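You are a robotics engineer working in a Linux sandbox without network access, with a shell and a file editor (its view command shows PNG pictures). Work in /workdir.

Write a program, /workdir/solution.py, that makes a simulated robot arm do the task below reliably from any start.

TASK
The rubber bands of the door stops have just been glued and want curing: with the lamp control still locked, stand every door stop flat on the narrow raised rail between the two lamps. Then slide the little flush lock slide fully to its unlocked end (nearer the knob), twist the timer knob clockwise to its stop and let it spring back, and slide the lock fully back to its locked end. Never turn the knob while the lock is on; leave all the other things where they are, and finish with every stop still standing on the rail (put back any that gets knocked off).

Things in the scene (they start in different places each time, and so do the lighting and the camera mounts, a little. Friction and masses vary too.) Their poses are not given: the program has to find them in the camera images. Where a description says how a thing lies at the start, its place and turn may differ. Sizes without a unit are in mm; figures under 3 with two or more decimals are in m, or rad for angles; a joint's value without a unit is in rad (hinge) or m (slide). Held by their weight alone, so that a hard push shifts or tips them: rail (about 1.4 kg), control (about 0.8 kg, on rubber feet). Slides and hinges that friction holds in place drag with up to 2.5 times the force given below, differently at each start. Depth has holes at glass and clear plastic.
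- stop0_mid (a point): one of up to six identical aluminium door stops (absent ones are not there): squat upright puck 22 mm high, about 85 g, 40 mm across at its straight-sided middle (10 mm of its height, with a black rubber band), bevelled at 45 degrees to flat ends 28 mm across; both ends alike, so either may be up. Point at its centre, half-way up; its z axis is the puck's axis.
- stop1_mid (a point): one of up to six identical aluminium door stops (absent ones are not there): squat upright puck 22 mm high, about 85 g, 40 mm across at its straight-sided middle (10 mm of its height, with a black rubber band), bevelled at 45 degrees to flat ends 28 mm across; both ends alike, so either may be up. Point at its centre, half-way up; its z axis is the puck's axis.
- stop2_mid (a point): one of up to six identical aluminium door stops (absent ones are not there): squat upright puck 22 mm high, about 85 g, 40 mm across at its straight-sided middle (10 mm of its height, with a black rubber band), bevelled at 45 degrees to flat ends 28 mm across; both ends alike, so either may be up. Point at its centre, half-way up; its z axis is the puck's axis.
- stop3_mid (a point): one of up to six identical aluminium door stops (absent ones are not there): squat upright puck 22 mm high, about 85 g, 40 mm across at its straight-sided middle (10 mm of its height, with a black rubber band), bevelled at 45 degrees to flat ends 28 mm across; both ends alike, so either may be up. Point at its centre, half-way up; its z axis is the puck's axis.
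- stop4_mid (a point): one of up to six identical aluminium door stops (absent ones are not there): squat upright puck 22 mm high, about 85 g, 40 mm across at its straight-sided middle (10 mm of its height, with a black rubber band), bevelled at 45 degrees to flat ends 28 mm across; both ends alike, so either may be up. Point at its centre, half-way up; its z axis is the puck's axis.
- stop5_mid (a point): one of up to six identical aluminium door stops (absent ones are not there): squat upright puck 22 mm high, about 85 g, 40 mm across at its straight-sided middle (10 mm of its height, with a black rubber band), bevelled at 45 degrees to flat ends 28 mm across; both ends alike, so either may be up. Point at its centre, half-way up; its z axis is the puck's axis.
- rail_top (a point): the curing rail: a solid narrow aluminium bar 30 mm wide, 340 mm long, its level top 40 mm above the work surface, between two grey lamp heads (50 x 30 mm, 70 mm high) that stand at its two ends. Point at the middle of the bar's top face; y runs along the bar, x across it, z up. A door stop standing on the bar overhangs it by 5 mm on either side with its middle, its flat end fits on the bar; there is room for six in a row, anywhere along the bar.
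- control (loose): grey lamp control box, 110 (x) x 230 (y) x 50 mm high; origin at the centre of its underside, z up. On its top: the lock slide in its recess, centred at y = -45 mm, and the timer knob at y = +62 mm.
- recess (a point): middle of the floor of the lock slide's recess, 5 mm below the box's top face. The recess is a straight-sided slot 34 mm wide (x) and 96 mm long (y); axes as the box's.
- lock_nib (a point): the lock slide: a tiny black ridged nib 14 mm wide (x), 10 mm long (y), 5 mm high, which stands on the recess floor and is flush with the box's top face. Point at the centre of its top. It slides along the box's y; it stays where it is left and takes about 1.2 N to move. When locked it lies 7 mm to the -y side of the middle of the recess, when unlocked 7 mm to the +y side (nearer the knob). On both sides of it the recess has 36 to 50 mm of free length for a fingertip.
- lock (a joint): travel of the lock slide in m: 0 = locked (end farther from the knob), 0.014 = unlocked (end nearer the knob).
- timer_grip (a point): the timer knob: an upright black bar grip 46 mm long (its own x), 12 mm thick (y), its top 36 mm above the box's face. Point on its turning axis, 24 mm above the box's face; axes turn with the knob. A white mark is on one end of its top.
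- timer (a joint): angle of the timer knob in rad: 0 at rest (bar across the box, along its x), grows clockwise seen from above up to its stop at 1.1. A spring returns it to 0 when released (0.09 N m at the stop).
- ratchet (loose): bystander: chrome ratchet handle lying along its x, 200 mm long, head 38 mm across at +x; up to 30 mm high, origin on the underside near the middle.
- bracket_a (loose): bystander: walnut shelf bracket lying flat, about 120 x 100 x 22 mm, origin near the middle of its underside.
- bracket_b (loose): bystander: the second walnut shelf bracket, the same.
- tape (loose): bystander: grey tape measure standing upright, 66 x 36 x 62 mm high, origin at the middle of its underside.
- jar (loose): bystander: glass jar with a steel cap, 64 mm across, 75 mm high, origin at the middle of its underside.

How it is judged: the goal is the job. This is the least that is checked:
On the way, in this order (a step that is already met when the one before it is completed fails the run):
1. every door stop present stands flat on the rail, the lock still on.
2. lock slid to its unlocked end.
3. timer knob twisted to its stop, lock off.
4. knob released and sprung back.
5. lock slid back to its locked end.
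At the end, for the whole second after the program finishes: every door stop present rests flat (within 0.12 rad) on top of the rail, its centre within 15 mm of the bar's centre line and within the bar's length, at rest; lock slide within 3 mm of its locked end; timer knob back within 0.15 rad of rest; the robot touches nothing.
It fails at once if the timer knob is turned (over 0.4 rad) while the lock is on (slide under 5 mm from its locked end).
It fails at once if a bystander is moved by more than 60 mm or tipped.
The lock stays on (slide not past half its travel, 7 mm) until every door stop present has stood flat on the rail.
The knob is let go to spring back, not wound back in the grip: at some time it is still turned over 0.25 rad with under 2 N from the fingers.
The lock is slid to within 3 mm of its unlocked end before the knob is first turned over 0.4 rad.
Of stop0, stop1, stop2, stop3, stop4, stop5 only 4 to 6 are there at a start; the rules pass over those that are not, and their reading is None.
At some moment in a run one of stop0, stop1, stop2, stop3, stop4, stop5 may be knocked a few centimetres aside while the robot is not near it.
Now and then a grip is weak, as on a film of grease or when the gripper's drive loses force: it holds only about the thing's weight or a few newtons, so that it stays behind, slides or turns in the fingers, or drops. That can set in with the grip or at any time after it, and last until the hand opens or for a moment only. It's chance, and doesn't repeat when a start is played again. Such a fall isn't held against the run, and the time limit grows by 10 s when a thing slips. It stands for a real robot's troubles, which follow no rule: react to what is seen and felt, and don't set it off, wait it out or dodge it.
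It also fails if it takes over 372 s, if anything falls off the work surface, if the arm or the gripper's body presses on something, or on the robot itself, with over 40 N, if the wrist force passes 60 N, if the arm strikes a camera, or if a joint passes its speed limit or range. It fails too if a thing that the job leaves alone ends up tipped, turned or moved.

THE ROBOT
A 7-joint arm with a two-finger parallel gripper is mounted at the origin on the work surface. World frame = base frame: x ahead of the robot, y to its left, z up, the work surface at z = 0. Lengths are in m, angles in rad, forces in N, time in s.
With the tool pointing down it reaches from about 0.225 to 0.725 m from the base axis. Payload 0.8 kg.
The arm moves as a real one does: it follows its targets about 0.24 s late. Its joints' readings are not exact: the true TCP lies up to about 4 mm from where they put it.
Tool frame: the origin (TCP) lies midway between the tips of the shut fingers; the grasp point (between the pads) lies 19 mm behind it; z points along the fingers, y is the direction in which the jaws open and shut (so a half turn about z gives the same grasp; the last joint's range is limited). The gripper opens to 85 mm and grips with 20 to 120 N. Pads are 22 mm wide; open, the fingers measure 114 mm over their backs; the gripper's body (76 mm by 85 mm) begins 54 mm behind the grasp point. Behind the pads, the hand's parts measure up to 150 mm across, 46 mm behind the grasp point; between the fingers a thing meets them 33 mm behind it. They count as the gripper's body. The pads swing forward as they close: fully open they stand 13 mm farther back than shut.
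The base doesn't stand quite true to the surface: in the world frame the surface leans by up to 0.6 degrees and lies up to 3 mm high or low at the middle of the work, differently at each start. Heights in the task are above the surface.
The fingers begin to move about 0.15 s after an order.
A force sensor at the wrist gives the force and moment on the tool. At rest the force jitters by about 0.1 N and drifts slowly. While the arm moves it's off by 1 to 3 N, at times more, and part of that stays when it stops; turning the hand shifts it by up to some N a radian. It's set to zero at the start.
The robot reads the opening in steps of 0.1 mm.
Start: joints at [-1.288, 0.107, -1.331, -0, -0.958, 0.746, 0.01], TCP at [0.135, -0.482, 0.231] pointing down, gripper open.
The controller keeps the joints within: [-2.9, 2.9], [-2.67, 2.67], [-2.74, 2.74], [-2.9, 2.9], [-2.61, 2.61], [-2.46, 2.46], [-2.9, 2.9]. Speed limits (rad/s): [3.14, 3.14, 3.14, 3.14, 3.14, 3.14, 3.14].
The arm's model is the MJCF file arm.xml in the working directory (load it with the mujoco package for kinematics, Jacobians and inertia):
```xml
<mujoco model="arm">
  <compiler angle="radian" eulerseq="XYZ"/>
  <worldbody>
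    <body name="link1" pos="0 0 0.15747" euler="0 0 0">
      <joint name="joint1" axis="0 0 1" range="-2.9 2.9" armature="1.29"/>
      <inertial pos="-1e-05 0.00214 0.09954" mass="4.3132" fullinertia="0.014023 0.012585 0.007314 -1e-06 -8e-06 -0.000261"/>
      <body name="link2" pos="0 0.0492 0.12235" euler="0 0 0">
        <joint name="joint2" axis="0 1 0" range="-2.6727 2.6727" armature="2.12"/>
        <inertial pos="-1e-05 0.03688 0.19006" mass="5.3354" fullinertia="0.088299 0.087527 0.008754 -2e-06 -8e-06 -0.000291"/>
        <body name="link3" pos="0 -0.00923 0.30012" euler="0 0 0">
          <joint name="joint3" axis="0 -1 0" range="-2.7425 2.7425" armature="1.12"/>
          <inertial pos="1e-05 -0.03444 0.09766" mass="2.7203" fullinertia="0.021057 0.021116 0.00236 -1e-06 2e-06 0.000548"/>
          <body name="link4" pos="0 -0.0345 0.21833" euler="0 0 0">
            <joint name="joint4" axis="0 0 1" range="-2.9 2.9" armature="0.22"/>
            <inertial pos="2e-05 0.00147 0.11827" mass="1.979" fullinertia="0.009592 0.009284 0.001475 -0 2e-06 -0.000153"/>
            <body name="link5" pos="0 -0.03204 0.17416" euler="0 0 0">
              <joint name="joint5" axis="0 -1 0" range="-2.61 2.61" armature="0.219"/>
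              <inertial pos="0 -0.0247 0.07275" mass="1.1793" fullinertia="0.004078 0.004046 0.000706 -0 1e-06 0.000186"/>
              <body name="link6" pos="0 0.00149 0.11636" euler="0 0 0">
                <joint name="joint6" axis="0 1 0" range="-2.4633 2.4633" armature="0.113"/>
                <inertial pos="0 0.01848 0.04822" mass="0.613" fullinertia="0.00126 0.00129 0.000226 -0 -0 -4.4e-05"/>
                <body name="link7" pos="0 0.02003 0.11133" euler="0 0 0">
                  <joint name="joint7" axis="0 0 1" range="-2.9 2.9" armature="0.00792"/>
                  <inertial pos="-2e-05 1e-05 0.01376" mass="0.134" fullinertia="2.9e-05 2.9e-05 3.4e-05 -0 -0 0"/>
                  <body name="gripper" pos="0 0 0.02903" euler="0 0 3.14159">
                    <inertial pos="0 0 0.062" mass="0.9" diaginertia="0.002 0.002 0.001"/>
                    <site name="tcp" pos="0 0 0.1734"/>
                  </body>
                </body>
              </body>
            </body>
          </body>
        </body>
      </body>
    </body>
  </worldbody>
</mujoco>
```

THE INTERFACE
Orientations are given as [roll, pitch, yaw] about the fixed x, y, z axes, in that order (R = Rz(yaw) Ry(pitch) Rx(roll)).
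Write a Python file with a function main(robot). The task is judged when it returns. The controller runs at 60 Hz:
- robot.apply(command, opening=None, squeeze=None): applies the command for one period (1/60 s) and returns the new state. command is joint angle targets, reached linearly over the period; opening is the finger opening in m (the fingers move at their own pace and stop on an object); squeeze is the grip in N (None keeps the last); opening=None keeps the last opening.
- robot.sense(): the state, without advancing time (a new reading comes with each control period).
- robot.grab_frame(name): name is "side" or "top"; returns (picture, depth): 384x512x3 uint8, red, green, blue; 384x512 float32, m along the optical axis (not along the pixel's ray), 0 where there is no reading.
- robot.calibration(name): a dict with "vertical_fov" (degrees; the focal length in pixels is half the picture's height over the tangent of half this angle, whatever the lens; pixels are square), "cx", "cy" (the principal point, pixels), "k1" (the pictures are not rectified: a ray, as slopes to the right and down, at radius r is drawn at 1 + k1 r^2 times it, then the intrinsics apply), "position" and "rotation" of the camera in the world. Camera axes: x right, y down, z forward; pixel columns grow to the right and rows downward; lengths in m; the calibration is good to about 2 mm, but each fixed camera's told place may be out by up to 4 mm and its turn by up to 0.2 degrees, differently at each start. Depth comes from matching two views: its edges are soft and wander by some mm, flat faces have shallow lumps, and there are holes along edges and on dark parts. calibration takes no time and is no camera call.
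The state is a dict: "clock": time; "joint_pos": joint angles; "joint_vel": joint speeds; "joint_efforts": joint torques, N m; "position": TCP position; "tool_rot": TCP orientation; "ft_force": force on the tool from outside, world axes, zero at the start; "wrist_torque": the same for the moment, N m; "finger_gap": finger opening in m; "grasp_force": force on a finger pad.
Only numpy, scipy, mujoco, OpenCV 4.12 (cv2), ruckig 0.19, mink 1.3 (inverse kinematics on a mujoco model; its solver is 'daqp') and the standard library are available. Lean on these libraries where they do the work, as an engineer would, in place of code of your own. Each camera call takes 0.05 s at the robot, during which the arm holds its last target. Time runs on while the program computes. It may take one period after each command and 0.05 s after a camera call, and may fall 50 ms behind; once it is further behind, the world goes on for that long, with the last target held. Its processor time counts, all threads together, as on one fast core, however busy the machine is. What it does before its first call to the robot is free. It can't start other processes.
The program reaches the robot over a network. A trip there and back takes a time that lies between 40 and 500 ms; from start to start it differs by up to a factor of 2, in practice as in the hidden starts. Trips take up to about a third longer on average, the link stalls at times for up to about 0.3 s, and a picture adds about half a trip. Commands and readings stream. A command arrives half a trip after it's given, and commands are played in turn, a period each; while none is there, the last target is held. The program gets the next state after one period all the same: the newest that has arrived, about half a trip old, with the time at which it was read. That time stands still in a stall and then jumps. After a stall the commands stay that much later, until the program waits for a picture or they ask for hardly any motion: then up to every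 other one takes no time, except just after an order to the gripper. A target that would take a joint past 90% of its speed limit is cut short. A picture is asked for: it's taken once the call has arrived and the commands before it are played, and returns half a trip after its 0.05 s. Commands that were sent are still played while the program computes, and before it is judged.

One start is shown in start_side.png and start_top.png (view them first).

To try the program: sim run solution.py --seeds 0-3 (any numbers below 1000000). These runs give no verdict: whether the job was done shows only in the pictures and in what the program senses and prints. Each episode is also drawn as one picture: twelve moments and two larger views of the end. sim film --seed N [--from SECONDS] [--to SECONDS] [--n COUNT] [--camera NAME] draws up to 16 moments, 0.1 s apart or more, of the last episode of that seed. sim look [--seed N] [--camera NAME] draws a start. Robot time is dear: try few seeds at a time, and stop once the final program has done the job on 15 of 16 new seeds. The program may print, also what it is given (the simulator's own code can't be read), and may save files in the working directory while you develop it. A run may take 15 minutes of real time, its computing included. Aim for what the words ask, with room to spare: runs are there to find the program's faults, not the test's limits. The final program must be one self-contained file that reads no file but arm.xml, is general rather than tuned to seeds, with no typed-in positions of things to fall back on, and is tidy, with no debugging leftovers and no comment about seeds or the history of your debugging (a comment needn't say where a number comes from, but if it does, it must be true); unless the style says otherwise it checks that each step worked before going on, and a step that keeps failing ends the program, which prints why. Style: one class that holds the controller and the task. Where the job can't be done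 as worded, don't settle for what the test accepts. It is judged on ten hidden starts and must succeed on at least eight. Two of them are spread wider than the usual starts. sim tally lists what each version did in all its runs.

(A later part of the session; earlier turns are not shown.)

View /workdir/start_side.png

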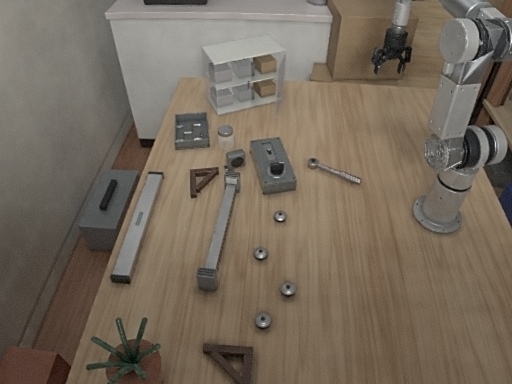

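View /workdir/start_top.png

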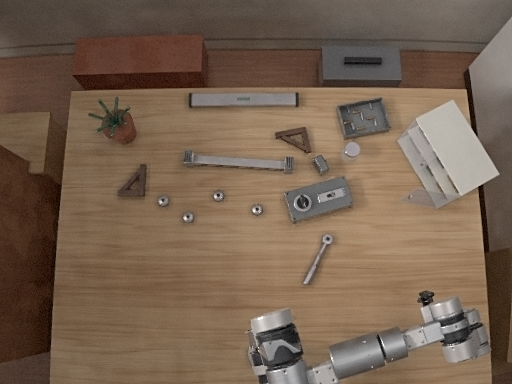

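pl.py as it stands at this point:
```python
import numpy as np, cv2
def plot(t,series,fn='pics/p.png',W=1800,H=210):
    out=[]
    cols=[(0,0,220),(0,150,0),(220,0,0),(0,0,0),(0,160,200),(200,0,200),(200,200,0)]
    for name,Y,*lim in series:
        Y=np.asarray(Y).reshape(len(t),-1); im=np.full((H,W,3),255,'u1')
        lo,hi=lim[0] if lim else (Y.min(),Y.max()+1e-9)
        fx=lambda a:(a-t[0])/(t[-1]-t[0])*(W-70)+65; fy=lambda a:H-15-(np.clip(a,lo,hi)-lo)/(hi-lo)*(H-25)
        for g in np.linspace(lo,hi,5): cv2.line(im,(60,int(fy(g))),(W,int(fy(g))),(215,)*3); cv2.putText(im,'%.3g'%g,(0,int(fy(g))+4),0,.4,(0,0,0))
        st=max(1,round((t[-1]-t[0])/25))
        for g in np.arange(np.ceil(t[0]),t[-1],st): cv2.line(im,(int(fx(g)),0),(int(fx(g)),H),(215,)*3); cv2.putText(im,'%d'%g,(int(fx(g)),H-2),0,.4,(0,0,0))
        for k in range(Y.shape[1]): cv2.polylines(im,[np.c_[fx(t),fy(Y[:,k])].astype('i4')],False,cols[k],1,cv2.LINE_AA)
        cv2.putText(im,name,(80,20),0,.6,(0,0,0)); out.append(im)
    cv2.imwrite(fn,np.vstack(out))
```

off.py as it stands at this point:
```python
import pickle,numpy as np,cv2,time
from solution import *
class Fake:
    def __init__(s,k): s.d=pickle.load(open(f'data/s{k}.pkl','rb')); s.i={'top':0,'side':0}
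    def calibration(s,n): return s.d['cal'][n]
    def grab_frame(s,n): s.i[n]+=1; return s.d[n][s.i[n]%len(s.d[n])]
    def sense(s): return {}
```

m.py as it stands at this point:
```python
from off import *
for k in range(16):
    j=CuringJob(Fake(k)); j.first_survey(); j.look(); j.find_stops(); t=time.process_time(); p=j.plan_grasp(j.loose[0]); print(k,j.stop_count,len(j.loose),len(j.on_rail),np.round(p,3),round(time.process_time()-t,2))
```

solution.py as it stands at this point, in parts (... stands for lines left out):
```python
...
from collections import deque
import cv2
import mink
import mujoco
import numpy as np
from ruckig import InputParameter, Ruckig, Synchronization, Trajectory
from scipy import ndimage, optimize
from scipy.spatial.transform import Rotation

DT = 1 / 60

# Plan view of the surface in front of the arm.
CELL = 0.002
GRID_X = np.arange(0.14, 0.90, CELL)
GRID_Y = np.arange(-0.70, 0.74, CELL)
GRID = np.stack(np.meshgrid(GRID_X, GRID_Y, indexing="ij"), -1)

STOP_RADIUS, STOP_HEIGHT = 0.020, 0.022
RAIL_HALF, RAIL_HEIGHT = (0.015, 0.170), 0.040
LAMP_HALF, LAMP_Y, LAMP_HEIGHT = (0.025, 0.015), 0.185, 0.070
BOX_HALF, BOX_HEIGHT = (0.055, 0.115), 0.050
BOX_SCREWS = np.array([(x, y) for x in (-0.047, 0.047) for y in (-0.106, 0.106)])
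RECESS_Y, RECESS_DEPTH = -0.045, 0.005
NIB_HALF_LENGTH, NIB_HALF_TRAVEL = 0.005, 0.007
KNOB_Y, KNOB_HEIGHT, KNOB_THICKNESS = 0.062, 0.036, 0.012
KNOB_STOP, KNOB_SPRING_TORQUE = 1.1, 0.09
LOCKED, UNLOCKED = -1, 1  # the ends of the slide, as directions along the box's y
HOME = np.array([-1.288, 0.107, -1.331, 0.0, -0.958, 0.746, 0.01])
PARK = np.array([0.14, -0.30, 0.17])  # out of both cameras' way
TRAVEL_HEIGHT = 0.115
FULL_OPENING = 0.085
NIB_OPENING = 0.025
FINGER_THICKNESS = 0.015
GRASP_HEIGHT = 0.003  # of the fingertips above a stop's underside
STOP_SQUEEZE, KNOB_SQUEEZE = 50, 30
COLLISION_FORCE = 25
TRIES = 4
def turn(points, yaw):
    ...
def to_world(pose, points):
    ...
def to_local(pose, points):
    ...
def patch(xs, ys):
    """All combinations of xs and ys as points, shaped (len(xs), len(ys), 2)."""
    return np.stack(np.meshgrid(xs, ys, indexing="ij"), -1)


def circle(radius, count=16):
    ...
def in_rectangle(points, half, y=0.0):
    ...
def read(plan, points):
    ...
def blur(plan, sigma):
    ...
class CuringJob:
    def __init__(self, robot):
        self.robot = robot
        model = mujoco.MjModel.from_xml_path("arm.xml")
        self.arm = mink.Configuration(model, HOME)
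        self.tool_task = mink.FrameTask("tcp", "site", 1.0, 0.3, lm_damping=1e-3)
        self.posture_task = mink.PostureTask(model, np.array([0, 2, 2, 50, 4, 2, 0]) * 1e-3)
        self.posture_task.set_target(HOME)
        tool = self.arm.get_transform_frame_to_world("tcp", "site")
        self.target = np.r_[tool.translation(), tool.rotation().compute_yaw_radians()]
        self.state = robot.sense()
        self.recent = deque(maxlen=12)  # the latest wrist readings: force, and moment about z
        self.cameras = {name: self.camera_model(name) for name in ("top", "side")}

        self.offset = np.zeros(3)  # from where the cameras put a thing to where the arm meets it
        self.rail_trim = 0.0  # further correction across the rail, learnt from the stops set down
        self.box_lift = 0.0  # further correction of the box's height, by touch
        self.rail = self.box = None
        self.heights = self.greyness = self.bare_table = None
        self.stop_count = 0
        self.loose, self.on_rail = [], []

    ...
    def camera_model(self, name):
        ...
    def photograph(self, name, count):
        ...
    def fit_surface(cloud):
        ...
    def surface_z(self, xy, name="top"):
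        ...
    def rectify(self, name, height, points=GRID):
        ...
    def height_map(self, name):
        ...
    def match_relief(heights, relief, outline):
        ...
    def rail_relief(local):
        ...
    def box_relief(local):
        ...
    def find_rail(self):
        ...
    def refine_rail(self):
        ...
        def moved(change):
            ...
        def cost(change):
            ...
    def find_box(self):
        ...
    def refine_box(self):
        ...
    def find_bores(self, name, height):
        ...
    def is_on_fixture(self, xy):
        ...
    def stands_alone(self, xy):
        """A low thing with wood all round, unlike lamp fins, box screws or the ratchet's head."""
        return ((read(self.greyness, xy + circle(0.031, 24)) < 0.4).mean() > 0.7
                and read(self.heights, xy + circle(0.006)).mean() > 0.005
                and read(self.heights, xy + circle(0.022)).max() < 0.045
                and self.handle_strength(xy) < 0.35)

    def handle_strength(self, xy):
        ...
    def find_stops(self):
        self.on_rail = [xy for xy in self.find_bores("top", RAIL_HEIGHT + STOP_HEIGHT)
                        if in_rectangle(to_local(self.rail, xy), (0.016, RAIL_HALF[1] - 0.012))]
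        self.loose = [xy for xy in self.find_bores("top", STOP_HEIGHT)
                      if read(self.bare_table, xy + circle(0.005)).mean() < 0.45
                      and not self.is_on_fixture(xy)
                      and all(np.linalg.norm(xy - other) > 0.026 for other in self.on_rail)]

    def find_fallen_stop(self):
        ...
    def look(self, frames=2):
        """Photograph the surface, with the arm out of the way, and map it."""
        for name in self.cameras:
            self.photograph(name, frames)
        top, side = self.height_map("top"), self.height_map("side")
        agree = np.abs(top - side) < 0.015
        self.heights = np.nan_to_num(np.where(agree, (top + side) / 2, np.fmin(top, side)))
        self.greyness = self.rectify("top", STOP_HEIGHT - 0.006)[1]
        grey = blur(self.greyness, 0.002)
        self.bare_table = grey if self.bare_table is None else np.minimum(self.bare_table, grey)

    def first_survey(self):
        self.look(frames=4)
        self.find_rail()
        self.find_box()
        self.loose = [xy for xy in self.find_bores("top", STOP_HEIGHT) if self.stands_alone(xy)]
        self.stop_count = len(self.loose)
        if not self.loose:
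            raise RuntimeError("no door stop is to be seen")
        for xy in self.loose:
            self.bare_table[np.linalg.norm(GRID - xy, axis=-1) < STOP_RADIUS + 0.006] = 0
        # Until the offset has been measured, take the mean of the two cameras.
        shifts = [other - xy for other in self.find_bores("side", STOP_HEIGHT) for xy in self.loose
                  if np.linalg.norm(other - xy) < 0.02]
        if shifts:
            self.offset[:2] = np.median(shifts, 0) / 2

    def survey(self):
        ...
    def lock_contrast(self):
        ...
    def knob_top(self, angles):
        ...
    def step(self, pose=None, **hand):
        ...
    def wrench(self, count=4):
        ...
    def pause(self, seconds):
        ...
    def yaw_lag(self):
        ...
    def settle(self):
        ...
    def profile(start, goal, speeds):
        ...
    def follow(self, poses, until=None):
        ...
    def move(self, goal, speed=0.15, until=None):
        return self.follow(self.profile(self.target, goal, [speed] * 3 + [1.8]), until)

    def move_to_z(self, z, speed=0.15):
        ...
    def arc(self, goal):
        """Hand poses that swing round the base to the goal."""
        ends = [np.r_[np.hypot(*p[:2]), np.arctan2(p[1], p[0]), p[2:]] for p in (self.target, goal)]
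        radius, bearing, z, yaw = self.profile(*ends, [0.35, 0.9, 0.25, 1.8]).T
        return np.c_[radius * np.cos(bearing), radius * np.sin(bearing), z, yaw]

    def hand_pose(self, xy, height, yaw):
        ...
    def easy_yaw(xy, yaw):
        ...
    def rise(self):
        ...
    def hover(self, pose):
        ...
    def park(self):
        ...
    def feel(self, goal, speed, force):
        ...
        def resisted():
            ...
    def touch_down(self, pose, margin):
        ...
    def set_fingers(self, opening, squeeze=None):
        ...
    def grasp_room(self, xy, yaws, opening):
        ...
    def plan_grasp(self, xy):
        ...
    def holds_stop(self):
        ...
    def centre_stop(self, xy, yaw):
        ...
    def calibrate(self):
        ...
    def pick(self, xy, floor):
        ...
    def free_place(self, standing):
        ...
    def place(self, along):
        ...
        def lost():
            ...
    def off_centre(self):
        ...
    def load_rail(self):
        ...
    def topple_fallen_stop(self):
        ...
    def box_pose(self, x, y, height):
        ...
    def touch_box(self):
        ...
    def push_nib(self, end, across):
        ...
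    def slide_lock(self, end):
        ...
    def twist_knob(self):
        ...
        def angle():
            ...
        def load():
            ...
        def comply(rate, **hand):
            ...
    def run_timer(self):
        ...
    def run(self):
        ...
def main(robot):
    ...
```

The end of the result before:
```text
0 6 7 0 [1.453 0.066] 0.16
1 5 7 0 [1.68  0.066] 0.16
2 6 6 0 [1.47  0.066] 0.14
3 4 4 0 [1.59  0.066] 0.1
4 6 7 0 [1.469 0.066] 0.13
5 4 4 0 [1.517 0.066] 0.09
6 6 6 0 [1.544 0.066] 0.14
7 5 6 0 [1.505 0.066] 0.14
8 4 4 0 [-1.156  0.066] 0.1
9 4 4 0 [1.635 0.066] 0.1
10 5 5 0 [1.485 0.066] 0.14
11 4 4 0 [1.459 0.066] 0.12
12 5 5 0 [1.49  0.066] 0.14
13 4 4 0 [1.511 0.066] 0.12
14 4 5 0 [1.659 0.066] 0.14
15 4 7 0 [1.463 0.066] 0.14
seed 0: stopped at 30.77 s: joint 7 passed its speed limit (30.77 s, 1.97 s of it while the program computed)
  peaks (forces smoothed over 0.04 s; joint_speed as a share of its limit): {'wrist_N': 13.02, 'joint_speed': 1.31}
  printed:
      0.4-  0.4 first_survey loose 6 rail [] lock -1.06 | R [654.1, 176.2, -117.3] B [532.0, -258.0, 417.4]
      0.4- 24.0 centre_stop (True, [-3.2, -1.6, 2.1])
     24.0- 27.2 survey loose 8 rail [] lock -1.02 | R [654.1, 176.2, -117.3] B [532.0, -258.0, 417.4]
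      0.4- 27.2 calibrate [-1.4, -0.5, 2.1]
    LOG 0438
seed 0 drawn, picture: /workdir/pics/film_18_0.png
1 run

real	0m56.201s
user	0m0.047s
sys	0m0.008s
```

```bash
cd /workdir; cat > pp.py <<'E'
from pl import *
import pickle,sys
L=pickle.load(open(f'logs/{sys.argv[1]}.pkl','rb'))['L']
if len(sys.argv)>2: L=L[(L[:,0]>float(sys.argv[2]))&(L[:,0]<float(sys.argv[3]))]
t=L[:,0]; d=lambda a:a-np.median(a,0)
plot(t,[('cmd',d(L[:,1:4])*1e3),('yaw',np.c_[L[:,4],L[:,32]]),('err mm',(L[:,5:8]-L[:,1:4])*1e3,(-6,6)),('F',d(L[:,8:11]),(-12,12)),('Mz',L[:,13]),('gap',L[:,14]*1e3),('graspF',L[:,15])])
E
python -c "
import pickle,numpy as np
np.set_printoptions(precision=3,suppress=True,linewidth=200)
L=pickle.load(open('logs/0438.pkl','rb'))['L']
print(L[-150::6][:,[0,1,2,3,4,16,17,18,19,20,21,22,29]])"; python pp.py 0438
```

View /workdir/pics/p.png

```text
[[26.5    0.255 -0.252  0.156  0.165 -0.766 -0.328 -1.891  0.    -1.008  0.572 -0.931 -1.083]
 [26.6    0.227 -0.269  0.159  0.038 -0.856 -0.356 -1.903  0.    -1.014  0.581 -0.894 -1.046]
 [26.7    0.199 -0.282  0.163 -0.085 -0.942 -0.383 -1.915  0.    -1.019  0.59  -0.858 -1.009]
 [26.808  0.174 -0.291  0.166 -0.188 -1.016 -0.405 -1.925  0.    -1.024  0.598 -0.828 -0.969]
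 [26.9    0.157 -0.296  0.168 -0.264 -1.069 -0.422 -1.932  0.    -1.028  0.604 -0.805 -0.935]
 [26.917  0.145 -0.299  0.169 -0.311 -1.103 -0.432 -1.936  0.    -1.03   0.608 -0.791 -0.929]
 [26.917  0.141 -0.3    0.17  -0.331 -1.117 -0.437 -1.938  0.    -1.031  0.61  -0.786 -0.929]
 [27.2    0.14  -0.3    0.17  -0.334 -1.119 -0.437 -1.938  0.    -1.031  0.61  -0.785 -0.84 ]
 [28.983  0.14  -0.3    0.17  -0.334 -1.119 -0.437 -1.938  0.    -1.031  0.61  -0.784 -0.785]
 [29.092  0.142 -0.303  0.17  -0.342 -1.116 -0.425 -1.93   0.    -1.028  0.608 -0.774 -0.785]
 [29.183  0.151 -0.312  0.168 -0.37  -1.106 -0.382 -1.903  0.    -1.019  0.601 -0.736 -0.785]
 [29.283  0.166 -0.328  0.165 -0.422 -1.087 -0.303 -1.85   0.    -1.004  0.591 -0.666 -0.784]
 [29.383  0.19  -0.35   0.161 -0.494 -1.061 -0.194 -1.77   0.    -0.985  0.581 -0.566 -0.779]
 [29.483  0.218 -0.374  0.157 -0.577 -1.031 -0.075 -1.674  0.    -0.966  0.576 -0.454 -0.76 ]
 [29.583  0.249 -0.397  0.152 -0.66  -1.     0.041 -1.572  0.    -0.95   0.579 -0.34  -0.717]
 [29.683  0.281 -0.418  0.148 -0.744 -0.969  0.155 -1.462  0.    -0.935  0.59  -0.226 -0.649]
 [29.783  0.314 -0.437  0.143 -0.827 -0.938  0.268 -1.346  0.    -0.92   0.608 -0.112 -0.559]
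 [29.883  0.349 -0.455  0.138 -0.91  -0.908  0.382 -1.221 -0.    -0.904  0.635  0.002 -0.456]
 [29.983  0.385 -0.471  0.134 -0.993 -0.877  0.497 -1.086 -0.    -0.887  0.672  0.117 -0.347]
 [30.083  0.423 -0.485  0.129 -1.077 -0.846  0.618 -0.938 -0.    -0.865  0.721  0.231 -0.236]
 [30.15   0.462 -0.497  0.125 -1.16  -0.815  0.746 -0.773 -0.    -0.836  0.787  0.345 -0.16 ]
 [30.15   0.498 -0.506  0.121 -1.236 -0.786  0.875 -0.601 -0.    -0.795  0.871  0.45  -0.16 ]
 [30.383  0.526 -0.512  0.118 -1.293 -0.765  0.984 -0.454 -0.    -0.745  0.958  0.529  0.098]
 [30.483  0.543 -0.515  0.116 -1.327 -0.752  1.053 -0.36  -0.    -0.701  1.027  0.574  0.167]
 [30.583  0.549 -0.516  0.115 -1.338 -0.748  1.079 -0.327 -0.    -0.681  1.055  0.59   0.223]]
```

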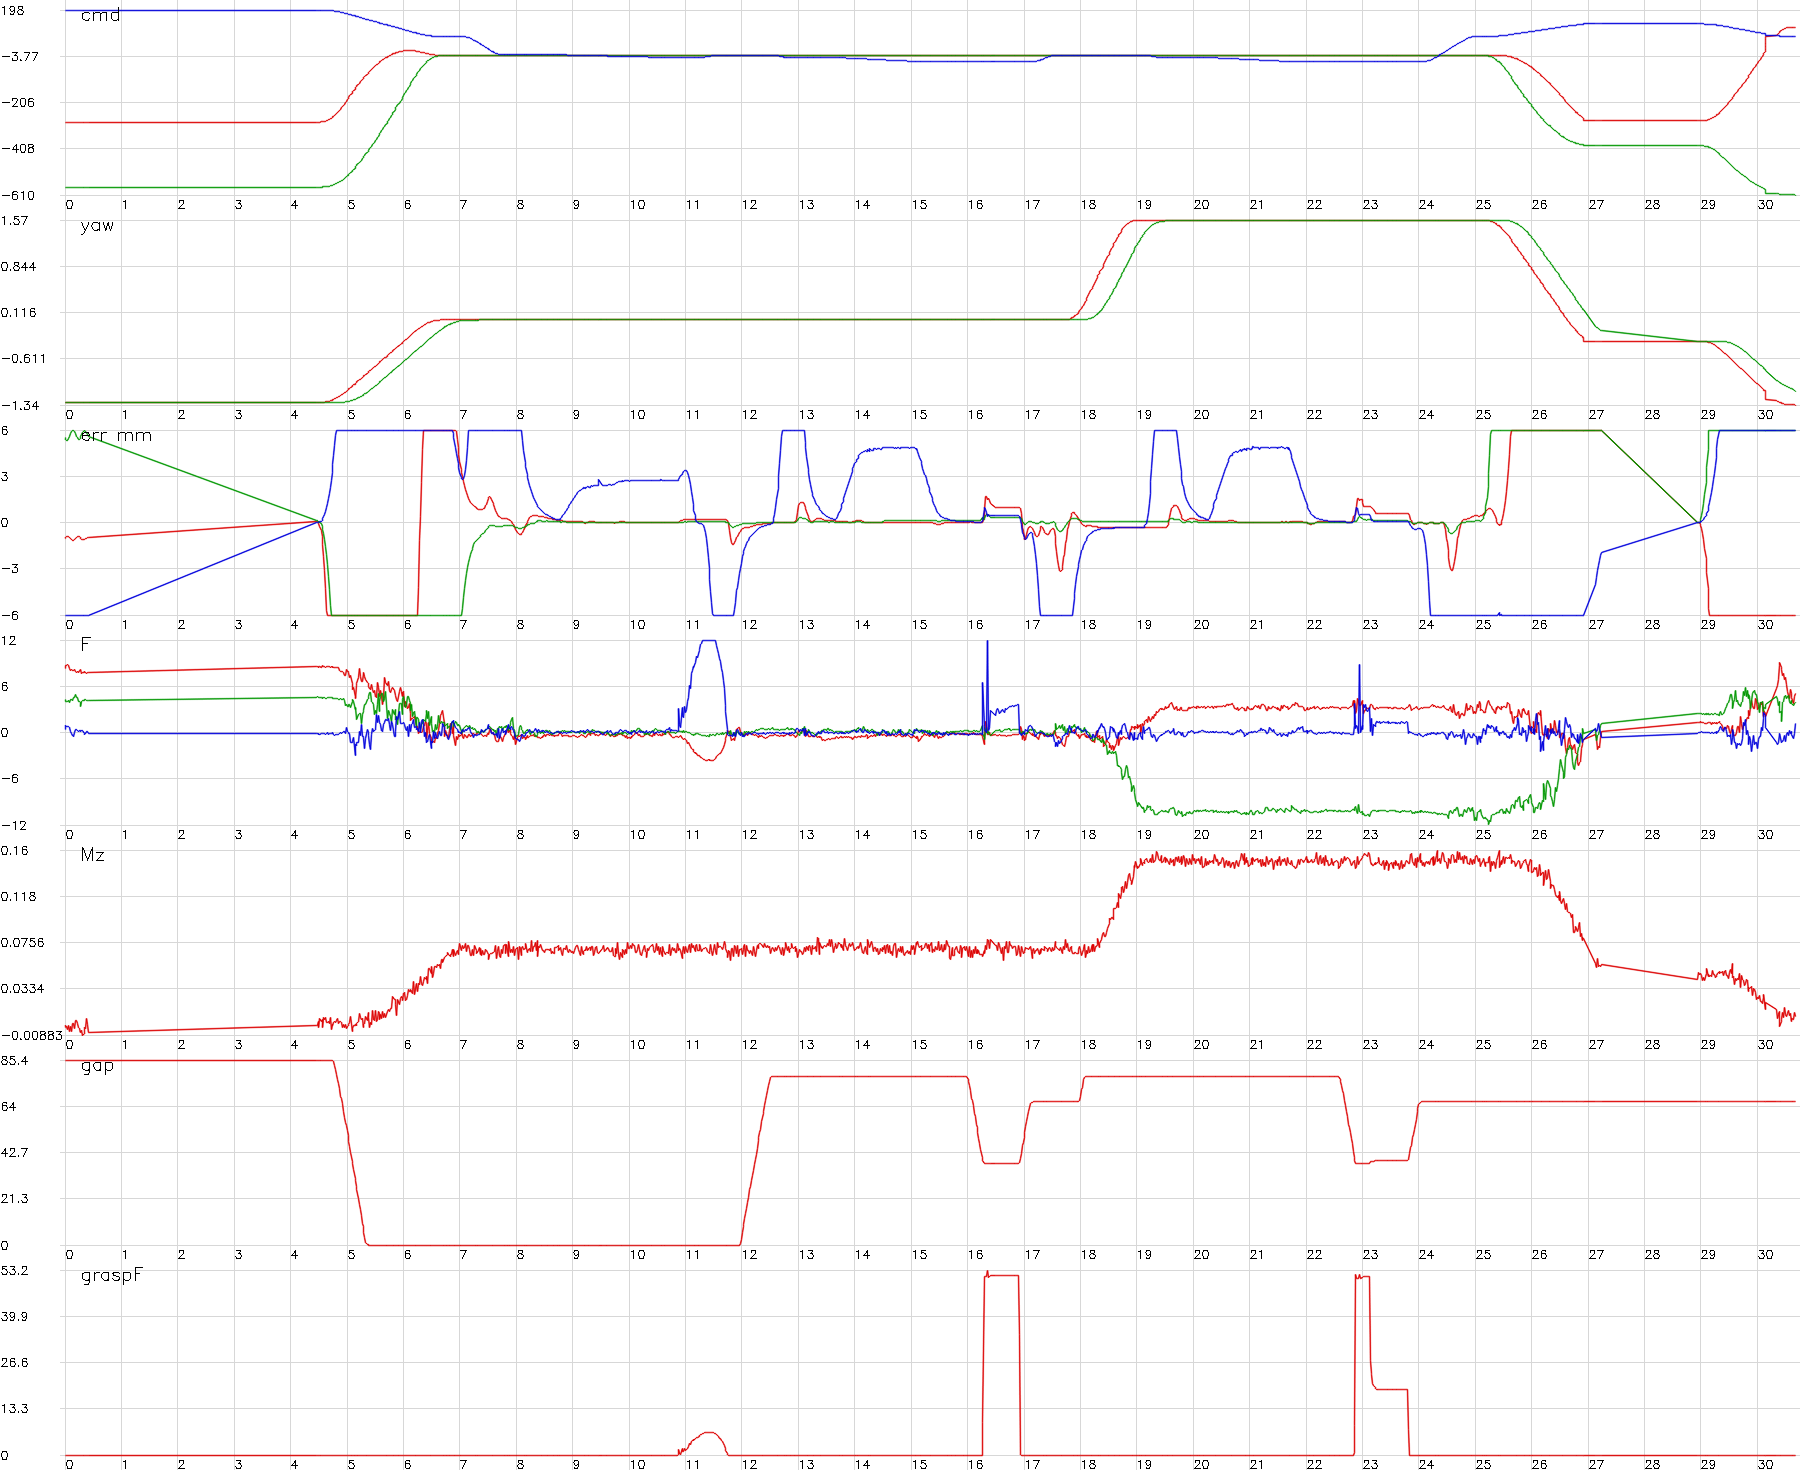

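```bash
cd /workdir; cat > ed.py <<'E'
def cut(s,a,b,new):
    i=s.index(a); j=s.index(b,i) if b else len(s); return s[:i]+new+s[j:]
def rep(s,a,b):
    assert s.count(a)==1,(a,s.count(a)); return s.replace(a,b)
E
python - <<'E'
from ed import *
s=open('solution.py').read()
s=cut(s,"        self.loose = [xy for xy in self.find_bores(\"top\", STOP_HEIGHT)\n","    def look(",'''        movable = self.movable_metal()
        self.loose = [xy for xy in self.find_bores("top", STOP_HEIGHT)
                      if np.percentile(read(movable, xy + circle(0.007)), 30) > 0.3]

    def movable_metal(self):
        """Greyness of low things that lie on wood seen bare, or under a stop, at the start."""
        low = (self.heights > 0.003) & (self.heights < 0.05) & IN_REACH & ~self.is_on_fixture(GRID)
        for xy in self.on_rail:
            low &= np.linalg.norm(GRID - xy, axis=-1) > STOP_RADIUS + 0.004
        return self.greyness.clip(0, 1) * (low & self.bare_wood)

    def find_fallen_stop(self):
        """A stop that lies so that its bore does not show, or None."""
        metal = blur(self.movable_metal(), 0.008)
        return GRID[np.unravel_index(metal.argmax(), metal.shape)] if metal.max() > 0.25 else None

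''')
s=cut(s,"        grey = blur(self.greyness","\n    def first_survey","")
s=cut(s,"        self.loose = [xy for xy in self.find_bores(\"top\", STOP_HEIGHT) if self.stands","        # Until",'''        self.loose = [xy for xy in self.find_bores("top", STOP_HEIGHT) if self.stands_alone(xy)]
        self.stop_count = len(self.loose)
        if not self.loose:
            raise RuntimeError("no door stop is to be seen")
        self.bare_wood = ndimage.maximum_filter(blur(self.greyness, 0.002), 3) < 0.35
        for xy in self.loose:
            self.bare_wood |= np.linalg.norm(GRID - xy, axis=-1) < STOP_RADIUS + 0.006
''')
s=s.replace("self.bare_table = None","self.bare_wood = None")
s=rep(s,"        return ((read(self.greyness, xy + circle(0.031, 24)) < 0.4).mean() > 0.7\n","        return (read(IN_REACH, xy[None])[0]\n                and (read(self.greyness, xy + circle(0.031, 24)) < 0.4).mean() > 0.7\n")
s=rep(s,"indexing=\"ij\"), -1)\n\nSTOP","indexing=\"ij\"), -1)\nIN_REACH = (GRID[..., 0] > 0.22) & (np.linalg.norm(GRID, axis=-1) < 0.83)\n\nSTOP")
s=s.replace("[speed] * 3 + [1.8]","[speed] * 3 + [1.5]").replace("[0.35, 0.9, 0.25, 1.8]","[0.35, 0.8, 0.25, 1.4]")
open('solution.py','w').write(s)
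E
cat > m.py <<'E'
from off import *
for k in range(16):
    j=CuringJob(Fake(k)); j.first_survey(); r=[]
    for i in range(3): j.look(); j.find_stops(); r.append((len(j.loose),len(j.on_rail)))
    m=j.movable_metal(); v=[round(float(np.percentile(read(m,p+circle(.007)),30)),2) for p in j.loose]
    for p in j.loose: m[np.linalg.norm(GRID-p,axis=-1)<.03]=0
    print(k,j.stop_count,r,v,m.max().round(2),blur(m,.008).max().round(2))
E
python m.py; cat solution.py hook.py > dev.py; time sim run dev.py --seeds 0
```

```text
0 6 [(6, 0), (6, 0), (6, 0)] [0.77, 0.79, 0.79, 0.78, 0.81, 0.71] 0.35 0.1
1 4 [(4, 0), (4, 0), (4, 0)] [0.76, 0.82, 0.8, 0.67] 0.45 0.18
2 6 [(6, 0), (6, 0), (6, 0)] [0.82, 0.83, 0.82, 0.81, 0.8, 0.82] 0.46 0.13
3 4 [(4, 0), (4, 0), (4, 0)] [0.84, 0.82, 0.83, 0.78] 0.37 0.12
4 6 [(6, 0), (6, 0), (6, 0)] [0.75, 0.8, 0.78, 0.81, 0.73, 0.73] 0.38 0.19
5 4 [(4, 0), (4, 0), (4, 0)] [0.88, 0.76, 0.86, 0.85] 0.36 0.18
6 5 [(5, 0), (5, 0), (5, 0)] [0.69, 0.68, 0.64, 0.68, 0.72] 0.35 0.11
7 4 [(4, 0), (4, 0), (4, 0)] [0.87, 0.87, 0.82, 0.83] 0.35 0.1
8 4 [(4, 0), (4, 0), (4, 0)] [0.81, 0.81, 0.78, 0.84] 1.0 0.11
9 4 [(4, 0), (4, 0), (4, 0)] [0.72, 0.69, 0.72, 0.74] 0.4 0.18
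10 5 [(5, 0), (5, 0), (5, 0)] [0.76, 0.81, 0.76, 0.8, 0.81] 0.33 0.16
11 4 [(4, 0), (4, 0), (4, 0)] [0.75, 0.68, 0.72, 0.74] 0.38 0.21
12 5 [(5, 0), (5, 0), (5, 0)] [0.84, 0.87, 0.84, 0.81, 0.87] 0.41 0.24
13 4 [(4, 0), (4, 0), (4, 0)] [0.8, 0.8, 0.78, 0.81] 0.37 0.22
14 4 [(4, 0), (4, 0), (4, 0)] [0.88, 0.81, 0.86, 0.87] 0.37 0.11
15 4 [(4, 0), (4, 0), (4, 0)] [0.65, 0.72, 0.73, 0.73] 0.33 0.12
seed 0: ran (233.64 s, 5.15 s of it while the program computed)
  peaks (forces smoothed over 0.04 s; joint_speed as a share of its limit): {'wrist_N': 12.06, 'joint_speed': 0.48}
  printed:
      0.4-  0.4 first_survey loose 6 rail [] lock -1.06 | R [654.1, 176.2, -117.3] B [532.0, -258.0, 417.4]
      0.4- 24.6 centre_stop (True, [-3.2, -1.6, 2.1])
     24.6- 27.9 survey loose 6 rail [] lock -1.04 | R [654.1, 176.2, -117.3] B [532.0, -258.0, 417.5]
      0.4- 27.9 calibrate [-1.9, -0.7, 2.1]
     27.9- 37.3 pick (True, [428.1, 94.8], 'yaw 1.45', 37.6)
     37.3- 44.6 place (True, -134.0, 'dz', -0.1)
     44.6- 47.5 survey loose 5 rail [[0.6, -133.1]] lock -1.03 | R [654.1, 176.2, -117.5] B [532.0, -258.0, 417.6]
     47.5- 56.8 pick (True, [504.1, 170.9], 'yaw 1.45', 37.6)
     56.8- 63.9 place (True, -79.0, 'dz', 0.3)
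     63.9- 66.9 survey loose 5 rail [[0.3, -78.8]] lock -1.06 | R [654.1, 176.2, -117.3] B [532.0, -258.0, 417.4]
     66.9- 76.5 pick (True, [381.8, 208.8], 'yaw 1.45', 37.6)
     76.5- 84.0 place (True, -134.0, 'dz', 0.2)
     84.0- 86.9 survey loose 4 rail [[-0.2, -132.4], [0.3, -78.8]] lock -1.02 | R [654.1, 176.2, -117.6] B [532.0, -258.0, 417.5]
     86.9- 96.6 pick (True, [489.9, 291.1], 'yaw 1.45', 37.6)
     96.6-103.7 place (True, -24.0, 'dz', 0.5)
    103.7-106.8 survey loose 3 rail [[-0.3, -132.4], [0.2, -78.8], [1.1, -22.2]] lock -1.03 | R [654.1, 176.2, -116.8] B [532.0, -258.0, 417.5]
    106.8-116.7 pick (True, [349.8, 322.9], 'yaw 1.28', 37.6)
    116.7-124.1 place (True, 32.0, 'dz', 0.1)
    124.1-127.3 survey loose 2 rail [[-0.5, -132.4], [0.2, -78.8], [1.0, -22.2], [0.2, 33.0]] lock -1.08 | R [654.1, 176.2, -115.4] B [532.0, -258.0, 417.6]
    127.3-137.1 pick (True, [505.6, 439.6], 'yaw 1.46', 37.6)
    137.1-144.3 place (True, 87.0, 'dz', 0.8)
    144.3-147.5 survey loose 1 rail [[-0.4, -132.4], [0.2, -78.7], [1.0, -22.2], [0.2, 33.0], [0.3, 87.6]] lock -1.05 | R [654.1, 176.2, -115.4] B [532.0, -258.0, 417.6]
    147.5-156.5 pick (True, [568.0, 54.2], 'yaw -0.46', 37.6)
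    156.5-164.9 place (True, 140.0, 'dz', -0.5)
    164.9-168.2 survey loose 0 rail [[-0.4, -132.5], [0.2, -78.7], [1.0, -22.2], [0.2, 33.0], [0.3, 87.6], [0.1, 140.8]] lock -1.04 | R [654.1, 176.2, -115.4] B [532.0, -258.0, 417.4]
    168.2-175.5 touch_box 0.3
    175.5-187.5 push_nib (np.True_, 'end', [0.0, 9.3])
    187.5-189.6 survey loose 0 rail [[-0.5, -132.4], [0.2, -78.8], [1.1, -22.2], [0.2, 33.0], [0.3, 87.6], [0.1, 140.8]] lock 0.97 | R [654.1, 176.2, -115.4] B [531.9, -256.0, 416.7]
    189.6-211.0 twist_knob True
    211.0-212.5 survey loose 0 rail [[-0.4, -132.4], [0.2, -78.7], [1.0, -22.2], [0.2, 33.1], [0.3, 87.6], [0.1, 140.9]] lock 0.93 | R [654.1, 176.2, -115.4] B [532.0, -255.9, 417.7]
    212.5-228.6 push_nib (np.True_, 'end', [-0.0, -11.7])
    228.6-230.8 survey loose 0 rail [[-0.4, -132.4], [0.2, -78.8], [1.0, -22.2], [0.2, 33.0], [0.3, 87.6], [0.1, 140.8]] lock -1.02 | R [654.1, 176.2, -115.4] B [532.0, -258.0, 417.5]
    done: 6 door stops on the rail, timer run, lock on
    LOG 0438
seed 0 drawn, picture: /workdir/pics/film_19_0.png
1 run

real	5m21.856s
user	0m0.035s
sys	0m0.004s
```

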